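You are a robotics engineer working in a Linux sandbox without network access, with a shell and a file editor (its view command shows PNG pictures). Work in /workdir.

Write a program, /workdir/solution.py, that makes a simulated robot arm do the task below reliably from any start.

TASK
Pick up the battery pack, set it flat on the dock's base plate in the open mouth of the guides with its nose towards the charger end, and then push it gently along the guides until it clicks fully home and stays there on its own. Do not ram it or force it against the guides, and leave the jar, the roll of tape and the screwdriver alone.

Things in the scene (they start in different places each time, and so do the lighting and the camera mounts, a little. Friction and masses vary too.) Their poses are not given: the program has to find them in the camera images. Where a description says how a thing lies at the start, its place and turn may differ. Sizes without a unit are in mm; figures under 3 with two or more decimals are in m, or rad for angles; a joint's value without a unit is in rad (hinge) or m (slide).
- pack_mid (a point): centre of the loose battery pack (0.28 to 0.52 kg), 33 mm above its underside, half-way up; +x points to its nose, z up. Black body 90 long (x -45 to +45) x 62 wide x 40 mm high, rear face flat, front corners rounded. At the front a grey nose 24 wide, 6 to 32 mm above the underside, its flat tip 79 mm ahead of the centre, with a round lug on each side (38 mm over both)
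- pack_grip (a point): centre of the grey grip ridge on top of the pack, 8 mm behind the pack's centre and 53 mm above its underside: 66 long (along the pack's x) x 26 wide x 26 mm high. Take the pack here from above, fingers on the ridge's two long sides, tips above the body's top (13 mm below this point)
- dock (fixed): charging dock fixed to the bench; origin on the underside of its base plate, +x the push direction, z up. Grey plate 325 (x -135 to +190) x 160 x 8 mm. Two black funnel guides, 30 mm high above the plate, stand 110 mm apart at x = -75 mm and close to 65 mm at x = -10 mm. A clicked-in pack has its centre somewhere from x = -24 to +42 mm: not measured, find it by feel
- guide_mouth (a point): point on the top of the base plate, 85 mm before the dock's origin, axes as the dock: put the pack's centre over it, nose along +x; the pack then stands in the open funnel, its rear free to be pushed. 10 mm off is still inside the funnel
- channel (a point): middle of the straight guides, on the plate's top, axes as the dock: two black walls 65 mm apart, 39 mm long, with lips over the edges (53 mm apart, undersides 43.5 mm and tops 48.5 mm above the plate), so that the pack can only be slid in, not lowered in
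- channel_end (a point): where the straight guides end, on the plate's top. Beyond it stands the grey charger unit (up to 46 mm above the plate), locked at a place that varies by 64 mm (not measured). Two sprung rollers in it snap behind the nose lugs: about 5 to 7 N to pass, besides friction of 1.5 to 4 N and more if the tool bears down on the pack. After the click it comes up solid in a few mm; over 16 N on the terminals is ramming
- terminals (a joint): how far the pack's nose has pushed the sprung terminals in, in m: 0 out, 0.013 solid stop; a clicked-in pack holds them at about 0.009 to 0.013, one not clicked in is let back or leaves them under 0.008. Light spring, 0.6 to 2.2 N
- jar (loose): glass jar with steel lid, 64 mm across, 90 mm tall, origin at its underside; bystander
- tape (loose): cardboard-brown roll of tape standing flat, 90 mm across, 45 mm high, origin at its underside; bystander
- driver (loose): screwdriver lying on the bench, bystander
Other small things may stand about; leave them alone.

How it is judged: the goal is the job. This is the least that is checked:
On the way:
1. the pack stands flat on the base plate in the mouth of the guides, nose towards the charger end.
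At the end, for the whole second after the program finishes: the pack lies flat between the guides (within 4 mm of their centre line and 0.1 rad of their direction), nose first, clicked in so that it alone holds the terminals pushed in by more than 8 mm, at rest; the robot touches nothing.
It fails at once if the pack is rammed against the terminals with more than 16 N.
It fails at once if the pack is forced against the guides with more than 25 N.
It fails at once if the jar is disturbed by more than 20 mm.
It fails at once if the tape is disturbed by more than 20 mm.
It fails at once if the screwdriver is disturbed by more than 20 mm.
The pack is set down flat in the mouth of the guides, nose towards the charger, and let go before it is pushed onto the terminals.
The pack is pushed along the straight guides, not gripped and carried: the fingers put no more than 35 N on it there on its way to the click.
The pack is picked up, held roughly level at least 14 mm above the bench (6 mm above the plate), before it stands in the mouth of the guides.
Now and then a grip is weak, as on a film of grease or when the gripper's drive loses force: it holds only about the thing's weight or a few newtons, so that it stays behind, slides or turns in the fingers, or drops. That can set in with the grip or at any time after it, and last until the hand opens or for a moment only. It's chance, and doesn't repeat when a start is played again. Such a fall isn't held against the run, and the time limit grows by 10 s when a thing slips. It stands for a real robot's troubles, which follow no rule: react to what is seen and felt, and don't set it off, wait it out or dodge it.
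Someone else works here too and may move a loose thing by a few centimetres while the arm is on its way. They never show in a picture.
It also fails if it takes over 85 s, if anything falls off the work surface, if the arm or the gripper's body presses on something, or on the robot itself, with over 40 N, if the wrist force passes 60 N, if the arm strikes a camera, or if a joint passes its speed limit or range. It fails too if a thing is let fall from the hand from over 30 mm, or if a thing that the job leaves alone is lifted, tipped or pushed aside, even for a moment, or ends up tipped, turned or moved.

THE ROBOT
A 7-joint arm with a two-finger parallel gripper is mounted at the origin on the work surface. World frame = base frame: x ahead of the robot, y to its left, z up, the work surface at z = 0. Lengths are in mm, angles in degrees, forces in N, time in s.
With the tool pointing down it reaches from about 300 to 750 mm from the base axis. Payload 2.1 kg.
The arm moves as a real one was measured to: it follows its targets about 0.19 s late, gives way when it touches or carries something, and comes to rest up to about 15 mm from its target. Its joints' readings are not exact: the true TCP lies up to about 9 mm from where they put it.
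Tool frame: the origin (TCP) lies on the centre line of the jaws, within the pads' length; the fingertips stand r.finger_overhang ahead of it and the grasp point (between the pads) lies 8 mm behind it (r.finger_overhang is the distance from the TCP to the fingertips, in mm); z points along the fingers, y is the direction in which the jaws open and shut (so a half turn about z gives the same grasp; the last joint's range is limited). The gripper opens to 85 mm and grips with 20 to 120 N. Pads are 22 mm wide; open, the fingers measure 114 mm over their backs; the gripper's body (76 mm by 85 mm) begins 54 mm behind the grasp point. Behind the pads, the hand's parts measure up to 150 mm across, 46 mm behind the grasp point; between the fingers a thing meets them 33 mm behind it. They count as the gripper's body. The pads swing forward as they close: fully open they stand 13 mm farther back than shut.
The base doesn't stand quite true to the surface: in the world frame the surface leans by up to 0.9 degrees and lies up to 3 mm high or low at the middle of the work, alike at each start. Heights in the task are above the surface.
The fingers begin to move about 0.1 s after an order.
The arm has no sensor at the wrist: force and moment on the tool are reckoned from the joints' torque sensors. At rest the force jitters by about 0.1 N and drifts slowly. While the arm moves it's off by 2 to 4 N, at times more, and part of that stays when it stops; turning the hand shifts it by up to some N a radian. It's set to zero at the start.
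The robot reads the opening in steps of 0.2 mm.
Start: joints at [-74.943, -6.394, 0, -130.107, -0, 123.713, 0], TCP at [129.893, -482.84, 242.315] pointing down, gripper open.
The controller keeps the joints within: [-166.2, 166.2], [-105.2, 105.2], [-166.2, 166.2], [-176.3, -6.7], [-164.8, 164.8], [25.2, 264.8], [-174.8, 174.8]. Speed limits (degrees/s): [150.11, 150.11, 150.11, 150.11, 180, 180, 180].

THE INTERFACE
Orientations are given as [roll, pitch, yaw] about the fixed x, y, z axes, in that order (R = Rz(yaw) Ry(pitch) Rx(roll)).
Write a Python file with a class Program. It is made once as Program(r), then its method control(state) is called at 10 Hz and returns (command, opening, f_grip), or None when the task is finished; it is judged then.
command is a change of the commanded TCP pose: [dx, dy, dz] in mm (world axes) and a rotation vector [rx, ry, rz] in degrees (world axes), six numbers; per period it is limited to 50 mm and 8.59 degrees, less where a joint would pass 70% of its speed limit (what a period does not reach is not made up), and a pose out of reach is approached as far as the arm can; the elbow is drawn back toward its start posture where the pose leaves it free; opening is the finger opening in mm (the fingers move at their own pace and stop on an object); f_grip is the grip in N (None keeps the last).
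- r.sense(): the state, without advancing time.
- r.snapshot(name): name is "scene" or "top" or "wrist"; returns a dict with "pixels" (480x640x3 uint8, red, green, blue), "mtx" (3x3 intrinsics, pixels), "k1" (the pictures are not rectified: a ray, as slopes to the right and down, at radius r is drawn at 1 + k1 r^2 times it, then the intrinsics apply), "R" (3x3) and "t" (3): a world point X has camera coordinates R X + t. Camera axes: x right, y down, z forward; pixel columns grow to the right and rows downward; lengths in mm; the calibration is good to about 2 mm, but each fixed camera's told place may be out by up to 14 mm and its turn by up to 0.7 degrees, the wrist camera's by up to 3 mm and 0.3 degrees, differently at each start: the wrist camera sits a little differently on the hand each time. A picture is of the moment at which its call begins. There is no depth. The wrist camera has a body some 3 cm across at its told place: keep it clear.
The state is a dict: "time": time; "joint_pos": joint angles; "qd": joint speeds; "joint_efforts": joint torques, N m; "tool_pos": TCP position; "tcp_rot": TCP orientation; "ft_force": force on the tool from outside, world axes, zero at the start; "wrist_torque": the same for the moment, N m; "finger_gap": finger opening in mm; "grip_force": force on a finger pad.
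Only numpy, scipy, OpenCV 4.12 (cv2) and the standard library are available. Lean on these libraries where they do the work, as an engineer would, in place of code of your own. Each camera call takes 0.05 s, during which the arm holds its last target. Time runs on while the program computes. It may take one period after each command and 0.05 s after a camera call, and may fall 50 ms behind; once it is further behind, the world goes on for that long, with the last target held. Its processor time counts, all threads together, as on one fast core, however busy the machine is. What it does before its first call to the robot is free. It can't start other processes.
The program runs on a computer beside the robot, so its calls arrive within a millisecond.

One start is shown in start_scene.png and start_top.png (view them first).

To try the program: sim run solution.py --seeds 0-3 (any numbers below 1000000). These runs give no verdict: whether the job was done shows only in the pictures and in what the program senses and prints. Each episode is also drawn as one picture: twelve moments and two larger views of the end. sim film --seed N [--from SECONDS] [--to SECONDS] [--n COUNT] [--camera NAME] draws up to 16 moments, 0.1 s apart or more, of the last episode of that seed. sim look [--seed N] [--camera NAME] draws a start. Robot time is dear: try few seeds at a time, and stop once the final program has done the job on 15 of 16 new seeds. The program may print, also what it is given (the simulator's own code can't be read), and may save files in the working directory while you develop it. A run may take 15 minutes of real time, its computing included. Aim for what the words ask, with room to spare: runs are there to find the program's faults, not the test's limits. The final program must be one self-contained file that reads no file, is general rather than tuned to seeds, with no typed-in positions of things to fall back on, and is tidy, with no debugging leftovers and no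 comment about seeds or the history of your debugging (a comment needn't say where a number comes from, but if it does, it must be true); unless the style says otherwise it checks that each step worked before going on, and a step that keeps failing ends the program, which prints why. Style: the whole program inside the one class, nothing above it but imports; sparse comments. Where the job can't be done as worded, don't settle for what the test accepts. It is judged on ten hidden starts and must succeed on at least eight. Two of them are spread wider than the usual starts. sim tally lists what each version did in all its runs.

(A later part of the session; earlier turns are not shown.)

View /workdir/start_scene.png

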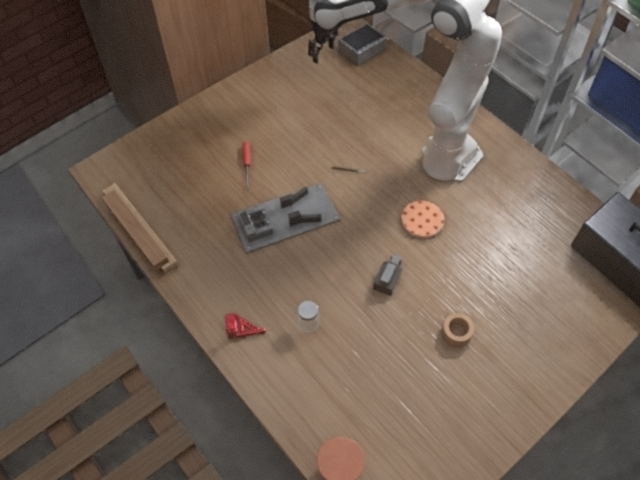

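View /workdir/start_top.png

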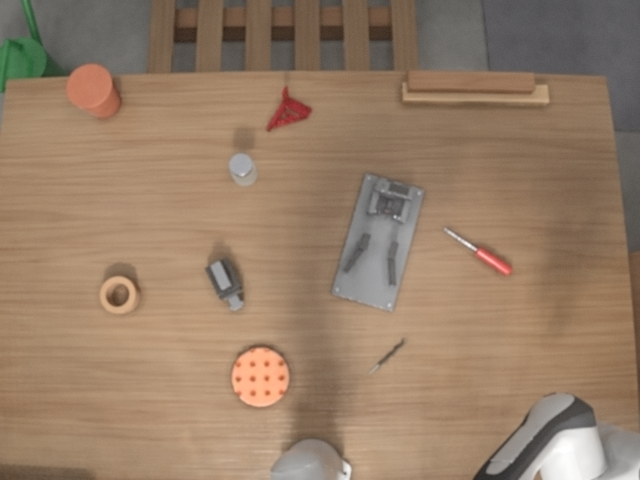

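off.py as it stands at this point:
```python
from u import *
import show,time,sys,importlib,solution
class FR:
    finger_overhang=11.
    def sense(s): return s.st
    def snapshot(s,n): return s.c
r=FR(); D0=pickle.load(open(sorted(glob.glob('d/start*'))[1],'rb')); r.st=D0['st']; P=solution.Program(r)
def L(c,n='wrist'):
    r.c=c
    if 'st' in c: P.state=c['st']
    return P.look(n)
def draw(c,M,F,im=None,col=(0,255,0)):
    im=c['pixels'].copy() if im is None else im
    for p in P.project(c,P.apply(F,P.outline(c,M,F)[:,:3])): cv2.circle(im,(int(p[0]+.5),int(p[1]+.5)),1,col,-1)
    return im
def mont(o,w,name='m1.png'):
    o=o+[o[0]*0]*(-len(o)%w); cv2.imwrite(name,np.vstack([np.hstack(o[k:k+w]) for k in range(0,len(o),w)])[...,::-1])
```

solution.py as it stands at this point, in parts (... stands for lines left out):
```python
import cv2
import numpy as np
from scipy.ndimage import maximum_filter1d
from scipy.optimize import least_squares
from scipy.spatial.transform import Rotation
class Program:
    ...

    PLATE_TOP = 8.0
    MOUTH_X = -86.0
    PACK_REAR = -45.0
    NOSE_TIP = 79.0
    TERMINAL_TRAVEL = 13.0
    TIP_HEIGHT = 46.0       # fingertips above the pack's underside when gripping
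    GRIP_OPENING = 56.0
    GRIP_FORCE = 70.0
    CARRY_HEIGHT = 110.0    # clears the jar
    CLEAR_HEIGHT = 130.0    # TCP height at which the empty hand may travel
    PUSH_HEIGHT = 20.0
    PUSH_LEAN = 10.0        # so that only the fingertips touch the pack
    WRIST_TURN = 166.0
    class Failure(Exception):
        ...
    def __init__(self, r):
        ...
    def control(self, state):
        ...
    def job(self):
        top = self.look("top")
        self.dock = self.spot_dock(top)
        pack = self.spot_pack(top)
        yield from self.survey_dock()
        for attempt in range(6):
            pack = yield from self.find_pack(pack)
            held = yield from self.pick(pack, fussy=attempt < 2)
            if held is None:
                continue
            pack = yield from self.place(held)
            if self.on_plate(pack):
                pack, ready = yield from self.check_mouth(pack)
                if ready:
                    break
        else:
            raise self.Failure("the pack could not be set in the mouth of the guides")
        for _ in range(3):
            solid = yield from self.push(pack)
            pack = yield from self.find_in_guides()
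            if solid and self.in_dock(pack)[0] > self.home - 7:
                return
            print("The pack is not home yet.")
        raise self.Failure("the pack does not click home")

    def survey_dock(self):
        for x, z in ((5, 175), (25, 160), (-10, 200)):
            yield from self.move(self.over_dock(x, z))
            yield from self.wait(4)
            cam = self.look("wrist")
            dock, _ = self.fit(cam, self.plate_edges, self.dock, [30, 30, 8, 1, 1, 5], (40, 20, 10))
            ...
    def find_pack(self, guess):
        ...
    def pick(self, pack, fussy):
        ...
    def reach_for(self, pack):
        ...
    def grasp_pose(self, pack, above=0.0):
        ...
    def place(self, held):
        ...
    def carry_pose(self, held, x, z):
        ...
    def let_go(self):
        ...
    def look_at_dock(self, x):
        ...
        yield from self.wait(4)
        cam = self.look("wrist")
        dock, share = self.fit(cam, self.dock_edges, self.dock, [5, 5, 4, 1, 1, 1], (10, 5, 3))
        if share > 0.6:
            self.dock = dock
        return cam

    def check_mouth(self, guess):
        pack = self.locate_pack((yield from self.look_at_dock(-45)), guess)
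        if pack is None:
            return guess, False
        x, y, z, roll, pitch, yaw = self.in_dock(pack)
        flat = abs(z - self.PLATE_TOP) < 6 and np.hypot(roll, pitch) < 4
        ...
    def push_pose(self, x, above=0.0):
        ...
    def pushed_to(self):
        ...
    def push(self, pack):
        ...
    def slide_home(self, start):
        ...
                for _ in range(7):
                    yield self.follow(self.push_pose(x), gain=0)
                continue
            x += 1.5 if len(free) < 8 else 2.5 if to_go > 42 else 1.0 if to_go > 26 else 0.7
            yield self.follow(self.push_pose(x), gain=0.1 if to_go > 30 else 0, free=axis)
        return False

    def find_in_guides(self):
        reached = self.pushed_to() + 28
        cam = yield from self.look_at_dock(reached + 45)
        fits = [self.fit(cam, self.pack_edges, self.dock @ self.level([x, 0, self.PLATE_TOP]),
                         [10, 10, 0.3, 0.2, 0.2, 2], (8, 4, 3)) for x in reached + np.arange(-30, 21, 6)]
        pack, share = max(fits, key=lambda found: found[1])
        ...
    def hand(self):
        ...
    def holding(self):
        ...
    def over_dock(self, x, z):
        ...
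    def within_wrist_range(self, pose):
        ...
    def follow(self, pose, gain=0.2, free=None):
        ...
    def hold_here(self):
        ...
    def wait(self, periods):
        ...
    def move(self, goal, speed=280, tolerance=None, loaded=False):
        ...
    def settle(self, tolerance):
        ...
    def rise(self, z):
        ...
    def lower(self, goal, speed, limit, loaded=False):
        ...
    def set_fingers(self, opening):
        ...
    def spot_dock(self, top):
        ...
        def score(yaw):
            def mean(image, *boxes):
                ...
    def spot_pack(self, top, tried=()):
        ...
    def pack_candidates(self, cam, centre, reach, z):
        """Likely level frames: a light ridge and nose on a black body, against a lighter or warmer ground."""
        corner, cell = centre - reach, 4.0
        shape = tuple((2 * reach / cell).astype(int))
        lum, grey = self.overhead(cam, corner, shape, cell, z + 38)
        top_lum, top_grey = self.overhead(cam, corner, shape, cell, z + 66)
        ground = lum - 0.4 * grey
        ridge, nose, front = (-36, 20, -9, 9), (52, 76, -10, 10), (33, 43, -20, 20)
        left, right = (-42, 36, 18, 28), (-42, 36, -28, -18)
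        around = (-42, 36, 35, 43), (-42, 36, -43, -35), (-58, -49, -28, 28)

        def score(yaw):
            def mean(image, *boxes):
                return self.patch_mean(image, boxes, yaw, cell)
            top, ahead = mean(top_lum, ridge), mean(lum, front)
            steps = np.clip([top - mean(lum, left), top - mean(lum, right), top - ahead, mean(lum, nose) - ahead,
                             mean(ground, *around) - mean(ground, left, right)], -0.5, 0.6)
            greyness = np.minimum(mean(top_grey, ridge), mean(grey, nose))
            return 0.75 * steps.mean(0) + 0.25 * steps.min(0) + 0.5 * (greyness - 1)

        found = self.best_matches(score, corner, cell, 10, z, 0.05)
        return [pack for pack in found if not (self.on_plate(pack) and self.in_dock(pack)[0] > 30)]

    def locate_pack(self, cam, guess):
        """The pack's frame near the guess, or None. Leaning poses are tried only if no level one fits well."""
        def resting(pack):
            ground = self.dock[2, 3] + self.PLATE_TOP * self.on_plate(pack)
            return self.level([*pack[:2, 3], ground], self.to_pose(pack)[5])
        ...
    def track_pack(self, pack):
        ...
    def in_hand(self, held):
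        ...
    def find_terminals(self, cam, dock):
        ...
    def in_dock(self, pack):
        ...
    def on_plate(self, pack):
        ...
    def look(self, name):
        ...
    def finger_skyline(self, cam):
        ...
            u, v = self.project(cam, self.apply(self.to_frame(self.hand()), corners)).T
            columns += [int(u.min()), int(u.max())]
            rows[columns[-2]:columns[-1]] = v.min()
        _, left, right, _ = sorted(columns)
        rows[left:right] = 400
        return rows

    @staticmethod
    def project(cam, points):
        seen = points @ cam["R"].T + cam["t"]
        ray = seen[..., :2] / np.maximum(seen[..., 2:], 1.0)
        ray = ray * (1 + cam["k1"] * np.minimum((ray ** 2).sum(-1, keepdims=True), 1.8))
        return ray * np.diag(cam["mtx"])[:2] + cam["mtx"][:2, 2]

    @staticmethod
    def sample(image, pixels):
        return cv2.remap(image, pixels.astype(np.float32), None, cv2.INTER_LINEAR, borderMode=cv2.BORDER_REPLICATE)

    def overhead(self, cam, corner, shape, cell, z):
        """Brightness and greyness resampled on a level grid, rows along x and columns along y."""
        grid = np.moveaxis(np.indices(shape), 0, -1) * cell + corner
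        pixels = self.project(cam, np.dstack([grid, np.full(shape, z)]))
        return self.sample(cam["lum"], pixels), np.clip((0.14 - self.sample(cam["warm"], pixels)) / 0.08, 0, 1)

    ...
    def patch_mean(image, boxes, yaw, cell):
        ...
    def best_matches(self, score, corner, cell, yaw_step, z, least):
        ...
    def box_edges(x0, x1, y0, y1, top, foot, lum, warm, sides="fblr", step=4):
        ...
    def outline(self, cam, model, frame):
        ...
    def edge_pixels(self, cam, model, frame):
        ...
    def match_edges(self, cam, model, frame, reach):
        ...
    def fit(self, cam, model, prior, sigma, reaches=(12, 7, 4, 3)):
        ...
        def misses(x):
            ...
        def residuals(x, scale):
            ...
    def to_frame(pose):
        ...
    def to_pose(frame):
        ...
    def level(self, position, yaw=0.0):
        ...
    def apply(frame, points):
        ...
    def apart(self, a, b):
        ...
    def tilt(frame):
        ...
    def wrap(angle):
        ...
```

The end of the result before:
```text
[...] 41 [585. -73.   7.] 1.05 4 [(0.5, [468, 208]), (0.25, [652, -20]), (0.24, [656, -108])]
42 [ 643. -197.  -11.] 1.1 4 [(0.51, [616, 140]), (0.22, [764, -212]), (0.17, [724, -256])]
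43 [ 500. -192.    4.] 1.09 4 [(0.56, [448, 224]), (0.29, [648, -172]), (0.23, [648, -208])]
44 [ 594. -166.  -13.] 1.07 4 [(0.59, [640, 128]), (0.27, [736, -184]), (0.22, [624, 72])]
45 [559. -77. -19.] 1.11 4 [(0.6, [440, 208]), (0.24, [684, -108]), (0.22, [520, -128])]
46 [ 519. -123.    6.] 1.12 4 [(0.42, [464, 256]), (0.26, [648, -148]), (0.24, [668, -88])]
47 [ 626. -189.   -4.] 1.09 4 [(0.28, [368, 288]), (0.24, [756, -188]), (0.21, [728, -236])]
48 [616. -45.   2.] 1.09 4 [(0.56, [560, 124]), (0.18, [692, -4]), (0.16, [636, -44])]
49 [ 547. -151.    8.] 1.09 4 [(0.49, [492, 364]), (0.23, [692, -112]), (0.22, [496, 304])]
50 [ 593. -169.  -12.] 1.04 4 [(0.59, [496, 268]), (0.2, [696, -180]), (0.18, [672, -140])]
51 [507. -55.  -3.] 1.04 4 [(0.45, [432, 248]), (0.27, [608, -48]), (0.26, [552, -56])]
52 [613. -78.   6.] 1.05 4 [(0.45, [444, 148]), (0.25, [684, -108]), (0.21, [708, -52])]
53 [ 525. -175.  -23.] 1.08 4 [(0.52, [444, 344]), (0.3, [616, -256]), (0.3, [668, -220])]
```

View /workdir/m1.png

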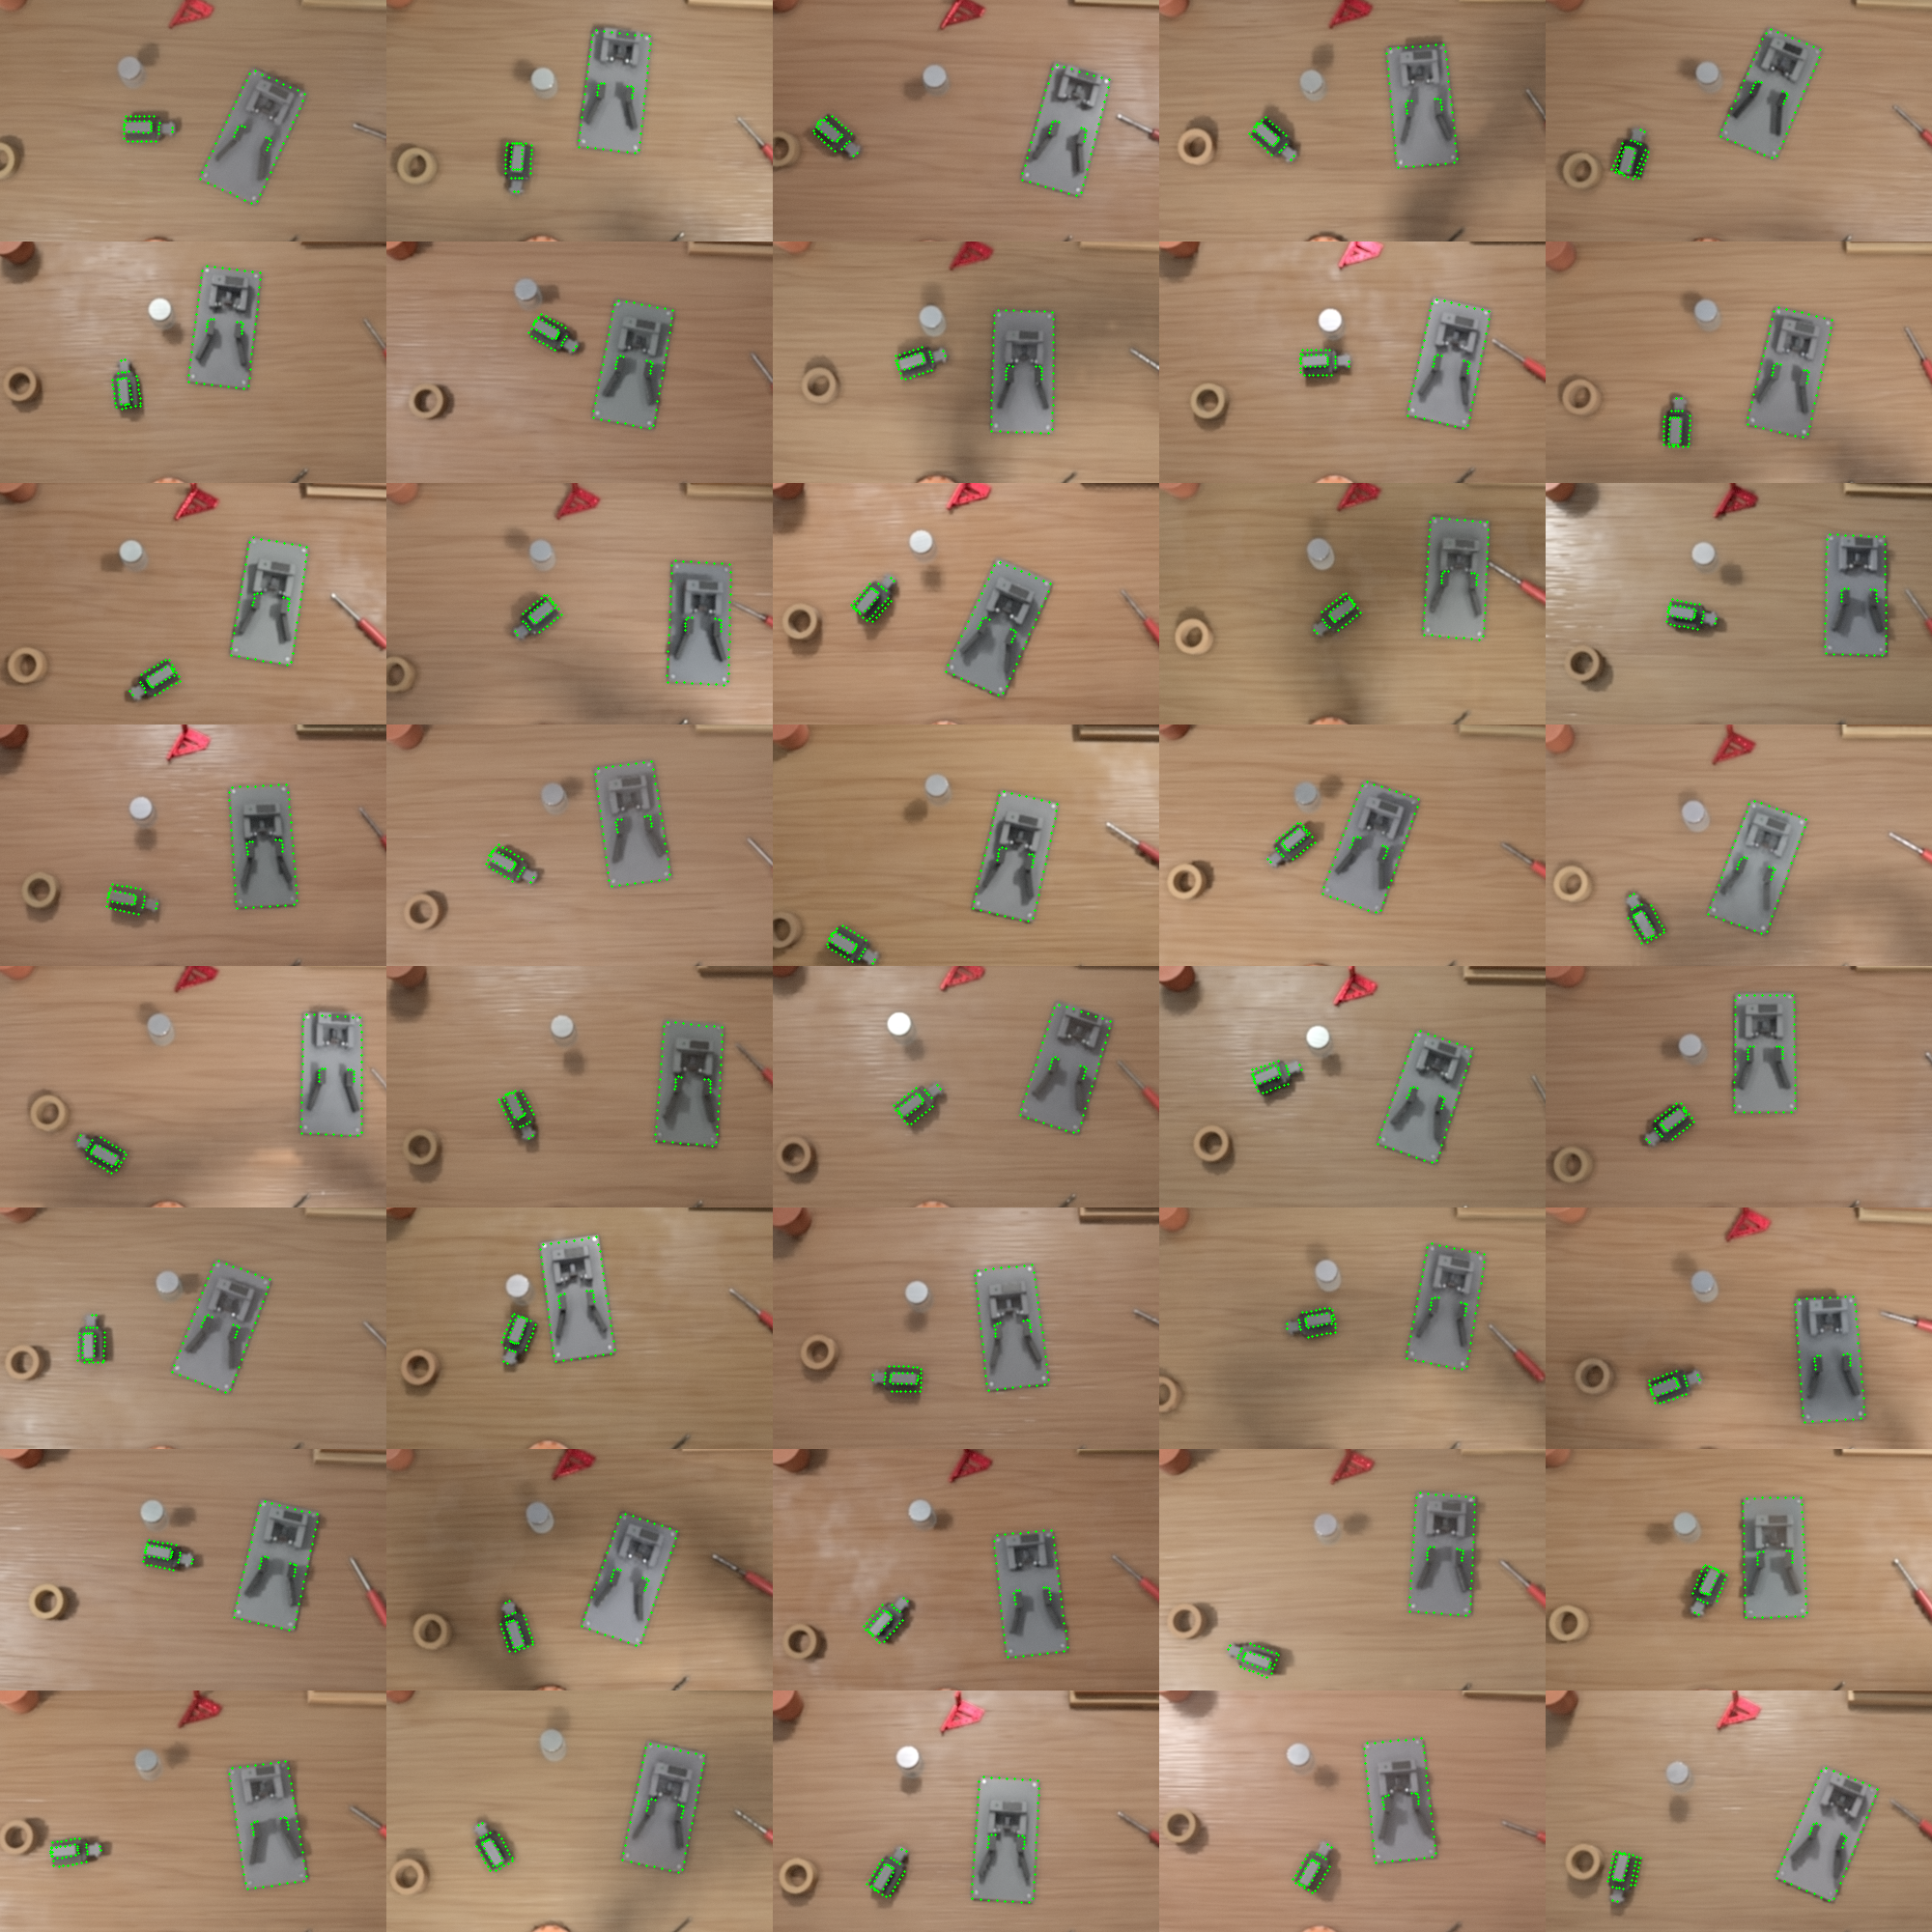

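```bash
cd /workdir; python3 - <<'E'
s=open('solution.py').read()
def sub(a,b):
    global s
    assert a in s,a
    s=s.replace(a,b)
sub('''        found = self.best_matches(score, corner, cell, 10, z, 0.05)
        return [pack for pack in found if not (self.on_plate(pack) and self.in_dock(pack)[0] > 30)]
''','''        return self.best_matches(score, corner, cell, 10, z, 0.05)
''')
sub("+ 0.5 * (greyness - 1)","+ 0.5 * (greyness - 1) - lookalike")
sub('''        ridge, nose, front = (-36''','''        x, y, _ = self.apply(np.linalg.inv(self.dock), self.grid(corner, shape, cell, z)).transpose(2, 0, 1)
        lookalike = (np.abs(y) < 100) * ((x > 10) * (x < 210) + 0.12 * (x > -135) * (x <= 10))  # charger, guides
        ridge, nose, front = (-36''')
sub('''        grid = np.moveaxis(np.indices(shape), 0, -1) * cell + corner
        pixels = self.project(cam, np.dstack([grid, np.full(shape, z)]))
''','''        pixels = self.project(cam, self.grid(corner, shape, cell, z))
''')
sub('''    def overhead(self''','''    @staticmethod
    def grid(corner, shape, cell, z):
        return np.dstack([np.moveaxis(np.indices(shape), 0, -1) * cell + corner, np.full(shape, z)])

    def overhead(self''')
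sub("GRIP_OPENING = 56.0","GRIP_OPENING = 52.0")
open('solution.py','w').write(s)
E
cat > t4.py <<'E'
from off import *
fit=P.fit; Q=[]
def spy(*a,**k):
    F,q=fit(*a,**k); Q.append(round(float(q),2)); return F,q
P.fit=spy; o=[]
for key in sys.argv[1:]:
    D=show.load(key); print('==',key); pack=None; held=None
    for i,im in enumerate(D['ims']):
        if im['name']!='wrist': continue
        c=L(im); ph=im['phase']; Q.clear(); H=P.to_frame(P.hand()); Hi=np.linalg.inv(H)
        P.dock=[l['dock'] for l in D['log'] if l['time']>=im['st']['time']][0]
        if ph in('survey_dock','check_mouth','find_in_guides'):
            F,q=P.fit(c,P.dock_edges,P.dock,[5,5,4,1,1,1],(10,5,3)); print(i,'dock',P.in_dock(F),q); Q.clear()
        if ph=='survey_dock': continue
        t=time.process_time()
        if ph in('find_pack','check_mouth'):
            g=H@P.level([-30 if ph=='find_pack' else -41,0,0],180); pack=P.locate_pack(c,g); held=None
        elif ph=='reach_for' and pack is not None:
            neg=[P.fit(c,P.pack_edges,pack@P.level(d),[4,4,1.5,.5,.5,3],(8,5,3)) for d in([12,0,0],[-12,0,0],[25,0,0],[0,12,0],[0,-20,0])]
            pack=P.track_pack(pack)
        elif ph in('pick','place') and pack is not None:
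            if held is None: pack,_=P.fit(c,P.pack_edges,pack,[3,5,1,.5,.5,8]); held=Hi@pack
            else:
                for d in ([0,0,-6,0,0,0],[0,0,-12,0,0,0],[0,0,0,0,10,0],[0,0,-5,0,-18,0]):
                    h=P.in_hand(P.to_frame(d)@held); print('      start off',d,None if h is None else round(P.apart(h,held),1),end='')
                print(); Q.clear()
                h=P.in_hand(held); pack=H@(held if h is None else h); print('   apart',None if h is None else round(P.apart(h,held),1))
        elif ph=='find_in_guides':
            fs=[P.fit(c,P.pack_edges,P.dock@P.level([x,0,8]),[10,10,.3,.2,.2,2],(8,4,3)) for x in D['home']+np.arange(-30,21,6)]; pack=max(fs,key=lambda f:f[1])[0]; print('home',D['home'])
        print(i,ph,Q[:14],None if pack is None else (P.to_pose(Hi@pack),P.in_dock(pack)),'%.2f'%(time.process_time()-t))
        if pack is not None and i<16: o.append(draw(c,P.pack_edges,pack)[60:440,220:520])
mont(o[:48],8)
E
OMP_NUM_THREADS=1 python3 t4.py 081820 108288 102188 101734 | cut -c1-230
```

View /workdir/m1.png

```text
== 081820
1 dock [ 0.01 -0.01  0.11 -0.01 -0.11 -0.01] 0.9897959183673469
2 find_pack [0.99, 0.16, 0.03] (array([ -20.69,  -29.06, -166.44,   -0.49,   -1.8 ,    1.59]), array([-160.43,  237.25,    4.51,    0.59,   -0.05,   24.18])) 0.28
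3 reach_for [0.12, 0.39, 0.1, 0.0, 0.0, 0.88] (array([   2.37,    3.01, -100.02,   -1.37,   -1.38,    0.86]), array([-161.73,  238.71,    3.98,    0.36,    0.22,   24.06])) 0.09
4 reach_for [0.23, 0.36, 0.23, 0.01, 0.0, 0.77] (array([ -1.68,   1.8 , -58.63,  -0.85,  -0.48,  -0.49]), array([-162.16,  239.26,    4.04,    0.22,    0.26,   23.92])) 0.08
5 pick [0.75] (array([ -1.46,  -2.09, -56.1 ,  -0.57,  -0.53,  -0.51]), array([-160.01,  236.01,    4.18,    0.22,    0.21,   24.1 ])) 0.01
      start off [0, 0, -6, 0, 0, 0] 0.5      start off [0, 0, -12, 0, 0, 0] 13.4      start off [0, 0, 0, 0, 10, 0] 0.7      start off [0, 0, -5, 0, -18, 0] 16.1
   apart 0.3
6 pick [0.75] (array([ -1.24,  -2.08, -56.12,  -0.62,  -0.66,  -0.31]), array([-156.76,  233.83,   27.21,   -0.14,   -0.1 ,   23.92])) 0.65
      start off [0, 0, -6, 0, 0, 0] 0.4      start off [0, 0, -12, 0, 0, 0] 11.5      start off [0, 0, 0, 0, 10, 0] 0.3      start off [0, 0, -5, 0, -18, 0] 16.2
   apart 0.2
7 pick [0.76] (array([ -1.2 ,  -2.08, -56.13,  -0.56,  -0.7 ,  -0.4 ]), array([-154.31,  231.55,  120.08,   -0.52,   -0.25,   23.72])) 0.33
      start off [0, 0, -6, 0, 0, 0] 0.6      start off [0, 0, -12, 0, 0, 0] None      start off [0, 0, 0, 0, 10, 0] 8.5      start off [0, 0, -5, 0, -18, 0] 16.2
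   apart 0.4
8 place [0.72] (array([ -1.17,  -2.19, -56.23,  -0.65,  -0.79,  -0.52]), array([-152.19,    8.31,  112.24,   -0.67,    0.32,    0.85])) 0.42
      start off [0, 0, -6, 0, 0, 0] 1.9      start off [0, 0, -12, 0, 0, 0] None      start off [0, 0, 0, 0, 10, 0] 0.6      start off [0, 0, -5, 0, -18, 0] 7.8
   apart 0.6
9 place [0.66] (array([ -1.21,  -2.04, -55.8 ,  -0.59,  -0.78,  -0.14]), array([-94.17,  -3.15,  60.55,   0.46,   9.42,   0.74])) 1.15
10 dock [-0.29  0.18 -0.62  0.07  0.17  0.1 ] 0.9696969696969697
10 check_mouth [0.82, 0.12, 0.16, 0.22, 0.43] (array([ -41.19,   -1.06, -125.31,   -0.91,   -1.54,   -0.97]), array([-86.56,  -1.04,   7.22,   0.02,  -0.09,  -0.88])) 0.33
11 dock [ 0.56 -0.02 -0.01  0.01 -0.46 -0.08] 0.8620689655172413
home 14.094015048019045
11 find_in_guides [0.09, 0.09, 0.18, 0.16, 0.58, 0.57, 0.21, 0.21, 0.02] (array([ -56.56,   -8.16, -124.3 ,   -2.54,    0.22,   -0.52]), array([12.88,  0.25,  7.94, -0.  , -0.03,  0.07])) 0.12
== 108288
1 dock [ 0.02  0.01  0.22  0.01 -0.08  0.01] 0.8653846153846154
2 find_pack [0.11, 0.18, 0.07, 0.16, 0.09, 0.11, 0.09, 0.31, 0.25, 0.18, 0.21, 0.24] None 0.51
4 find_pack [0.11, 0.14, 0.15, 0.08, 0.12, 0.09, 0.11, 0.24, 0.28, 0.22, 0.25, 0.27] None 0.51
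6 find_pack [0.85, 0.15] (array([ -51.45,   15.82, -165.67,    1.01,    0.76,  -10.08]), array([-190.21,  424.05,    4.63,    0.18,   -0.71,  161.56])) 0.26
7 reach_for [0.26, 0.3, 0.15, 0.07, 0.16, 0.82] (array([  -2.48,   -2.76, -101.72,   -0.43,    0.94,   -0.07]), array([-192.01,  424.74,    4.04,   -0.13,   -0.28,  161.67])) 0.15
8 reach_for [0.42, 0.38, 0.23, 0.08, 0.06, 0.75] (array([ -0.25,   1.32, -56.08,  -0.09,   0.92,  -0.2 ]), array([-192.8 ,  425.18,    5.17,   -0.18,   -0.09,  161.47])) 0.12
9 pick [0.81] (array([ -0.26,   0.82, -54.49,  -0.05,   0.99,  -0.3 ]), array([-192.45,  425.8 ,    5.1 ,   -0.2 ,   -0.03,  161.53])) 0.02
      start off [0, 0, -6, 0, 0, 0] 2.1      start off [0, 0, -12, 0, 0, 0] 14.1      start off [0, 0, 0, 0, 10, 0] 12.3      start off [0, 0, -5, 0, -18, 0] 12.7
   apart 0.2
10 pick [0.75] (array([ -0.01,   0.73, -54.54,   0.02,   0.82,  -0.36]), array([-189.62,  426.16,   27.25,   -0.3 ,   -0.12,  161.12])) 0.40
      start off [0, 0, -6, 0, 0, 0] 1.6      start off [0, 0, -12, 0, 0, 0] 19.1      start off [0, 0, 0, 0, 10, 0] 0.2      start off [0, 0, -5, 0, -18, 0] 13.3
   apart 0.4
11 pick [0.84] (array([ -0.27,   0.91, -54.33,  -0.05,   0.99,   0.01]), array([-187.91,  425.01,  120.69,   -0.34,    0.19,  161.26])) 0.76
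      start off [0, 0, -6, 0, 0, 0] 2.6      start off [0, 0, -12, 0, 0, 0] None      start off [0, 0, 0, 0, 10, 0] 11.7      start off [0, 0, -5, 0, -18, 0] 3.0
   apart 1.2
12 place [0.74] (array([ -0.25,   0.65, -55.51,   0.  ,   1.13,  -0.63]), array([-146.22,    2.03,  108.36,    0.04,    3.62,    2.25])) 0.98
      start off [0, 0, -6, 0, 0, 0] 3.3      start off [0, 0, -12, 0, 0, 0] 11.6      start off [0, 0, 0, 0, 10, 0] 11.5      start off [0, 0, -5, 0, -18, 0] 10.3
   apart 1.9
13 place [0.68] (array([ -0.27,   0.69, -56.09,  -0.06,   1.31,  -0.56]), array([-90.32,  -2.49,  66.42,  -0.32,   2.79,  -0.71])) 0.64
14 dock [0.02 0.03 0.09 0.07 0.03 0.02] 0.696969696969697
14 check_mouth [0.65, 0.22, 0.26, 0.16, 0.3] (array([ -37.81,   -3.99, -127.  ,   -0.77,   -0.05,    0.45]), array([-83.59,  -1.62,   7.91,   0.23,  -0.35,   0.66])) 0.31
15 dock [ 0.51 -0.06  0.23 -0.16 -0.51 -0.09] 0.8387096774193549
home -4.424335871474057
15 find_in_guides [0.11, 0.05, 0.16, 0.16, 0.04, 0.49, 0.25, 0.25, 0.09] (array([ -54.81,    2.77, -124.8 ,    0.6 ,    0.13,    0.65]), array([-4.75, -0.45,  8.04, -0.02, -0.06,  0.22])) 0.09
== 102188
1 dock [ 0.08 -0.02  0.16  0.01 -0.08 -0.02] 0.91
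2 find_pack [0.82, 0.14] (array([ -46.91,  -32.93, -166.49,    0.85,    0.96,   11.76]), array([-168.06,  445.41,    3.63,   -0.54,   -1.13, -142.71])) 0.34
3 reach_for [0.3, 0.2, 0.12, 0.15, 0.0, 0.76] (array([ -6.86,  -0.87, -98.32,   0.87,   0.84,   8.06]), array([-168.81,  445.38,    3.25,   -0.48,   -0.68, -142.72])) 0.12
4 reach_for [0.44, 0.26, 0.15, 0.14, 0.0, 0.75] (array([ -1.27,  -1.02, -57.3 ,   0.54,   0.54,   8.18]), array([-169.49,  445.55,    3.46,   -0.48,   -0.37, -142.71])) 0.12
5 pick [0.83] (array([  0.02,   0.8 , -56.14,   0.24,   0.42,   6.25]), array([-167.99,  444.71,    3.61,   -0.47,   -0.31, -144.45])) 0.02
      start off [0, 0, -6, 0, 0, 0] 0.8      start off [0, 0, -12, 0, 0, 0] 3.8      start off [0, 0, 0, 0, 10, 0] 0.6      start off [0, 0, -5, 0, -18, 0] 14.1
   apart 0.2
6 pick [0.84] (array([  0.08,   0.82, -56.31,   0.28,   0.4 ,   6.22]), array([-165.83,  442.98,   26.16,   -0.11,   -0.64, -144.86])) 0.99
      start off [0, 0, -6, 0, 0, 0] 0.7      start off [0, 0, -12, 0, 0, 0] 2.3      start off [0, 0, 0, 0, 10, 0] 0.7      start off [0, 0, -5, 0, -18, 0] 14.3
   apart 0.3
7 pick [0.84] (array([  0.1 ,   0.83, -56.42,   0.27,   0.38,   6.27]), array([-162.09,  440.75,  118.72,    0.19,   -0.43, -145.  ])) 1.05
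      start off [0, 0, -6, 0, 0, 0] 4.9      start off [0, 0, -12, 0, 0, 0] 8.2      start off [0, 0, 0, 0, 10, 0] 0.7      start off [0, 0, -5, 0, -18, 0] 14.6
   apart 0.6
8 place [0.94] (array([ -0.07,   0.71, -55.77,   0.38,   0.26,   5.99]), array([-155.55,    6.41,  114.07,    1.17,    2.68,    2.22])) 0.52
      start off [0, 0, -6, 0, 0, 0] 4.7      start off [0, 0, -12, 0, 0, 0] 5.4      start off [0, 0, 0, 0, 10, 0] 1.2      start off [0, 0, -5, 0, -18, 0] 14.6
   apart 0.7
9 place [0.81] (array([ -0.13,   0.64, -55.74,   0.38,   0.33,   5.92]), array([-89.37,  -1.38,  68.27,   0.56,   2.05,   0.33])) 0.52
10 dock [-0.18  0.36 -0.97  0.17  0.44  0.21] 0.9696969696969697
10 check_mouth [0.23, 0.18, 0.13, 0.16, 0.29, 0.42, 0.35, 0.21, 0.19, 0.4, 0.11, 0.18, 0.24, 0.16] None 0.84
11 find_pack [0.29, 0.23, 0.18, 0.15, 0.41, 0.24, 0.32, 0.19, 0.24, 0.28, 0.72, 0.25, 0.41, 0.12] (array([ -35.87,   -5.02, -162.35,   -1.54,   -0.07,    2.92]), array([-81.43,  -5.03,   7.83,  -0.91,  -0.54,   1.74])) 0.83
12 reach_for [0.24, 0.51, 0.09, 0.15, 0.03, 0.69] (array([  -1.31,   -4.33, -101.01,   -1.91,   -1.71,   -0.23]), array([-81.18,  -3.24,   7.36,  -0.97,  -0.54,   1.11])) 0.12
13 reach_for [0.36, 0.47, 0.15, 0.23, 0.04, 0.69] (array([ -4.92,   0.69, -57.08,  -1.31,   4.97,  -0.73]), array([-81.06,  -1.67,   8.  ,  -0.89,  -0.62,   0.93])) 0.12
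14 pick [0.71] (array([ -7.19,  -1.39, -56.76,  -1.26,   4.87,  -1.88]), array([-80.27,  -3.21,   7.95,  -0.73,  -0.8 ,  -0.08])) 0.02
      start off [0, 0, -6, 0, 0, 0] 4.2      start off [0, 0, -12, 0, 0, 0] 6.1      start off [0, 0, 0, 0, 10, 0] 4.2      start off [0, 0, -5, 0, -18, 0] 0.7
   apart 1.3
15 pick [0.52] (array([ -7.82,  -1.01, -56.86,  -1.14,   5.9 ,  -1.12]), array([-78.85,  -2.07,  31.9 ,  -0.46,   0.24,   0.79])) 1.20
16 find_pack [0.3, 0.22, 0.19, 0.19, 0.38, 0.24, 0.43, 0.31, 0.27, 0.31, 0.22, 0.25, 0.16, 0.27] None 0.72
18 find_pack [0.22, 0.2, 0.19, 0.16, 0.55, 0.32, 0.33, 0.27, 0.32, 0.31, 0.13, 0.22, 0.17, 0.17] (array([ -33.36,    1.42, -159.17,    0.58,    1.06,  177.64]), array([ -97.68,   -4.94,    6.59,   -0.19,    0.04, -177.95])) 0.53
20 find_pack [0.21, 0.2, 0.1, 0.31, 0.13, 0.31, 0.17, 0.22, 0.22, 0.2, 0.17, 0.29, 0.38, 0.38] None 0.56
== 101734
1 dock [ 0.06 -0.04  0.11 -0.03 -0.11 -0.01] 1.0
2 find_pack [0.75, 0.15] (array([ -14.81,  -16.47, -171.86,   -0.99,   -0.33,    3.96]), array([-195.16,  350.19,    4.  ,    0.7 ,   -0.69,   45.75])) 0.27
3 reach_for [0.16, 0.27, 0.21, 0.1, 0.0, 0.88] (array([ -0.18,   4.66, -96.3 ,  -0.48,  -1.8 ,   0.46]), array([-196.71,  350.46,    4.35,    0.39,   -0.69,   45.69])) 0.09
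4 reach_for [0.48, 0.3, 0.15, 0.0, 0.0, 0.71] (array([ -0.3 ,   0.94, -58.02,  -0.98,  -0.96,   0.08]), array([-197.53,  349.92,    5.36,    0.28,   -0.46,   45.83])) 0.06
5 pick [0.78] (array([ -2.62,  -0.55, -58.54,  -0.97,  -0.45,  -0.19]), array([-196.59,  351.16,    5.6 ,    0.35,   -0.38,   45.58])) 0.01
      start off [0, 0, -6, 0, 0, 0] 0.8      start off [0, 0, -12, 0, 0, 0] 9.8      start off [0, 0, 0, 0, 10, 0] 4.2      start off [0, 0, -5, 0, -18, 0] 12.8
   apart 0.8
6 pick [0.81] (array([ -3.43,  -0.5 , -58.33,  -0.94,   0.19,   0.03]), array([-192.63,  351.56,   27.96,    0.2 ,   -0.25,   45.42])) 0.35
7 find_pack [0.96, 0.43] (array([ -34.04,    0.46, -183.51,   -0.44,    0.09,   -1.02]), array([-195.95,  347.18,    5.13,    0.39,   -0.63,   45.47])) 0.24
8 reach_for [0.13, 0.26, 0.21, 0.02, 0.0, 0.83] (array([ -0.08,   5.73, -96.35,  -0.57,  -2.06,  -0.65]), array([-197.66,  348.29,    5.67,    0.22,   -0.63,   45.64])) 0.07
9 reach_for [0.5, 0.25, 0.13, 0.0, 0.0, 0.79] (array([ -0.94,   0.99, -58.31,  -1.16,  -0.86,   0.14]), array([-198.7 ,  348.43,    5.78,    0.12,   -0.37,   45.68])) 0.07
10 pick [0.76] (array([ -2.61,  -0.5 , -58.47,  -1.12,  -0.41,   0.14]), array([-197.37,  348.88,    5.87,    0.26,   -0.28,   45.55])) 0.01
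      start off [0, 0, -6, 0, 0, 0] 1.2      start off [0, 0, -12, 0, 0, 0] None      start off [0, 0, 0, 0, 10, 0] 4.1      start off [0, 0, -5, 0, -18, 0] None
   apart 0.7
11 pick [0.78] (array([ -3.43,  -0.5 , -58.39,  -1.02,   0.28,   0.12]), array([-194.98,  350.33,   28.32,    0.38,   -0.06,   45.49])) 0.34
12 find_pack [0.95, 0.45] (array([ -32.97,   -3.37, -183.88,   -0.65,   -0.18,   -0.45]), array([-195.93,  345.  ,    4.84,    0.52,   -0.84,   45.16])) 0.24
13 reach_for [0.1, 0.24, 0.21, 0.07, 0.0, 0.74] (array([  0.26,   4.12, -96.98,  -0.49,  -2.12,  -0.43]), array([-197.86,  345.97,    5.34,    0.35,   -0.71,   45.27])) 0.07
14 reach_for [0.44, 0.3, 0.13, 0.0, 0.0, 0.75] (array([ -1.38,   1.36, -58.21,  -1.01,  -0.9 ,   0.07]), array([-198.81,  345.93,    5.87,    0.2 ,   -0.42,   45.11])) 0.08
15 pick [0.77] (array([ -3.11,  -0.44, -57.71,  -1.  ,  -0.47,   0.33]), array([-198.33,  346.87,    6.72,    0.42,   -0.35,   45.26])) 0.02
16 find_pack [0.99, 0.37] (array([ -28.64,   -2.86, -183.9 ,   -0.96,   -0.15,   -0.48]), array([-197.02,  348.73,    5.2 ,    0.46,   -0.78,   45.27])) 0.22
17 reach_for [0.16, 0.22, 0.19, 0.08, 0.0, 0.83] (array([ -0.12,   3.93, -95.87,  -0.81,  -2.09,  -0.54]), array([-199.06,  349.25,    6.09,    0.24,   -0.61,   45.28])) 0.08
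18 reach_for [0.47, 0.29, 0.1, 0.0, 0.0, 0.78] (array([ -1.28,   0.77, -58.33,  -1.1 ,  -0.75,   0.1 ]), array([-199.88,  349.55,    6.11,    0.16,   -0.26,   45.32])) 0.07
19 pick [0.78] (array([ -2.68,  -0.47, -58.51,  -1.12,  -0.39,   0.24]), array([-199.29,  350.69,    5.99,    0.23,   -0.26,   45.46])) 0.01
      start off [0, 0, -6, 0, 0, 0] 0.8      start off [0, 0, -12, 0, 0, 0] 11.5      start off [0, 0, 0, 0, 10, 0] 3.9      start off [0, 0, -5, 0, -18, 0] 12.8
   apart 0.6
20 pick [0.79] (array([ -3.34,  -0.47, -58.54,  -1.04,   0.22,   0.18]), array([-197.45,  352.66,   28.4 ,    0.39,   -0.1 ,   45.41])) 0.33
21 find_pack [0.96, 0.07, 0.45] (array([ -32.98,   -5.58, -183.69,   -0.89,   -0.09,   -0.48]), array([-198.24,  346.98,    5.11,    0.49,   -0.7 ,   44.88])) 0.24
22 reach_for [0.18, 0.18, 0.22, 0.06, 0.0, 0.74] (array([ -0.02,   2.69, -96.64,  -0.76,  -1.98,  -0.21]), array([-200.38,  347.76,    5.85,    0.23,   -0.55,   45.2 ])) 0.09
23 reach_for [0.39, 0.3, 0.06, 0.0, 0.0, 0.78] (array([ -1.53,   2.73, -58.72,  -0.98,  -0.81,   0.3 ]), array([-201.25,  348.14,    5.65,    0.22,   -0.33,   45.2 ])) 0.10
24 pick [0.87] (array([ -2.73,  -0.51, -58.49,  -1.03,  -0.35,  -0.13]), array([-200.18,  348.67,    5.96,    0.28,   -0.21,   44.79])) 0.02
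      start off [0, 0, -6, 0, 0, 0] 0.7      start off [0, 0, -12, 0, 0, 0] None      start off [0, 0, 0, 0, 10, 0] 5.8      start off [0, 0, -5, 0, -18, 0] 13.0
   apart 0.5
25 pick [0.81] (array([ -3.33,  -0.42, -58.48,  -0.99,   0.16,   0.16]), array([-198.39,  350.75,   28.41,    0.41,   -0.15,   45.08])) 0.46
```

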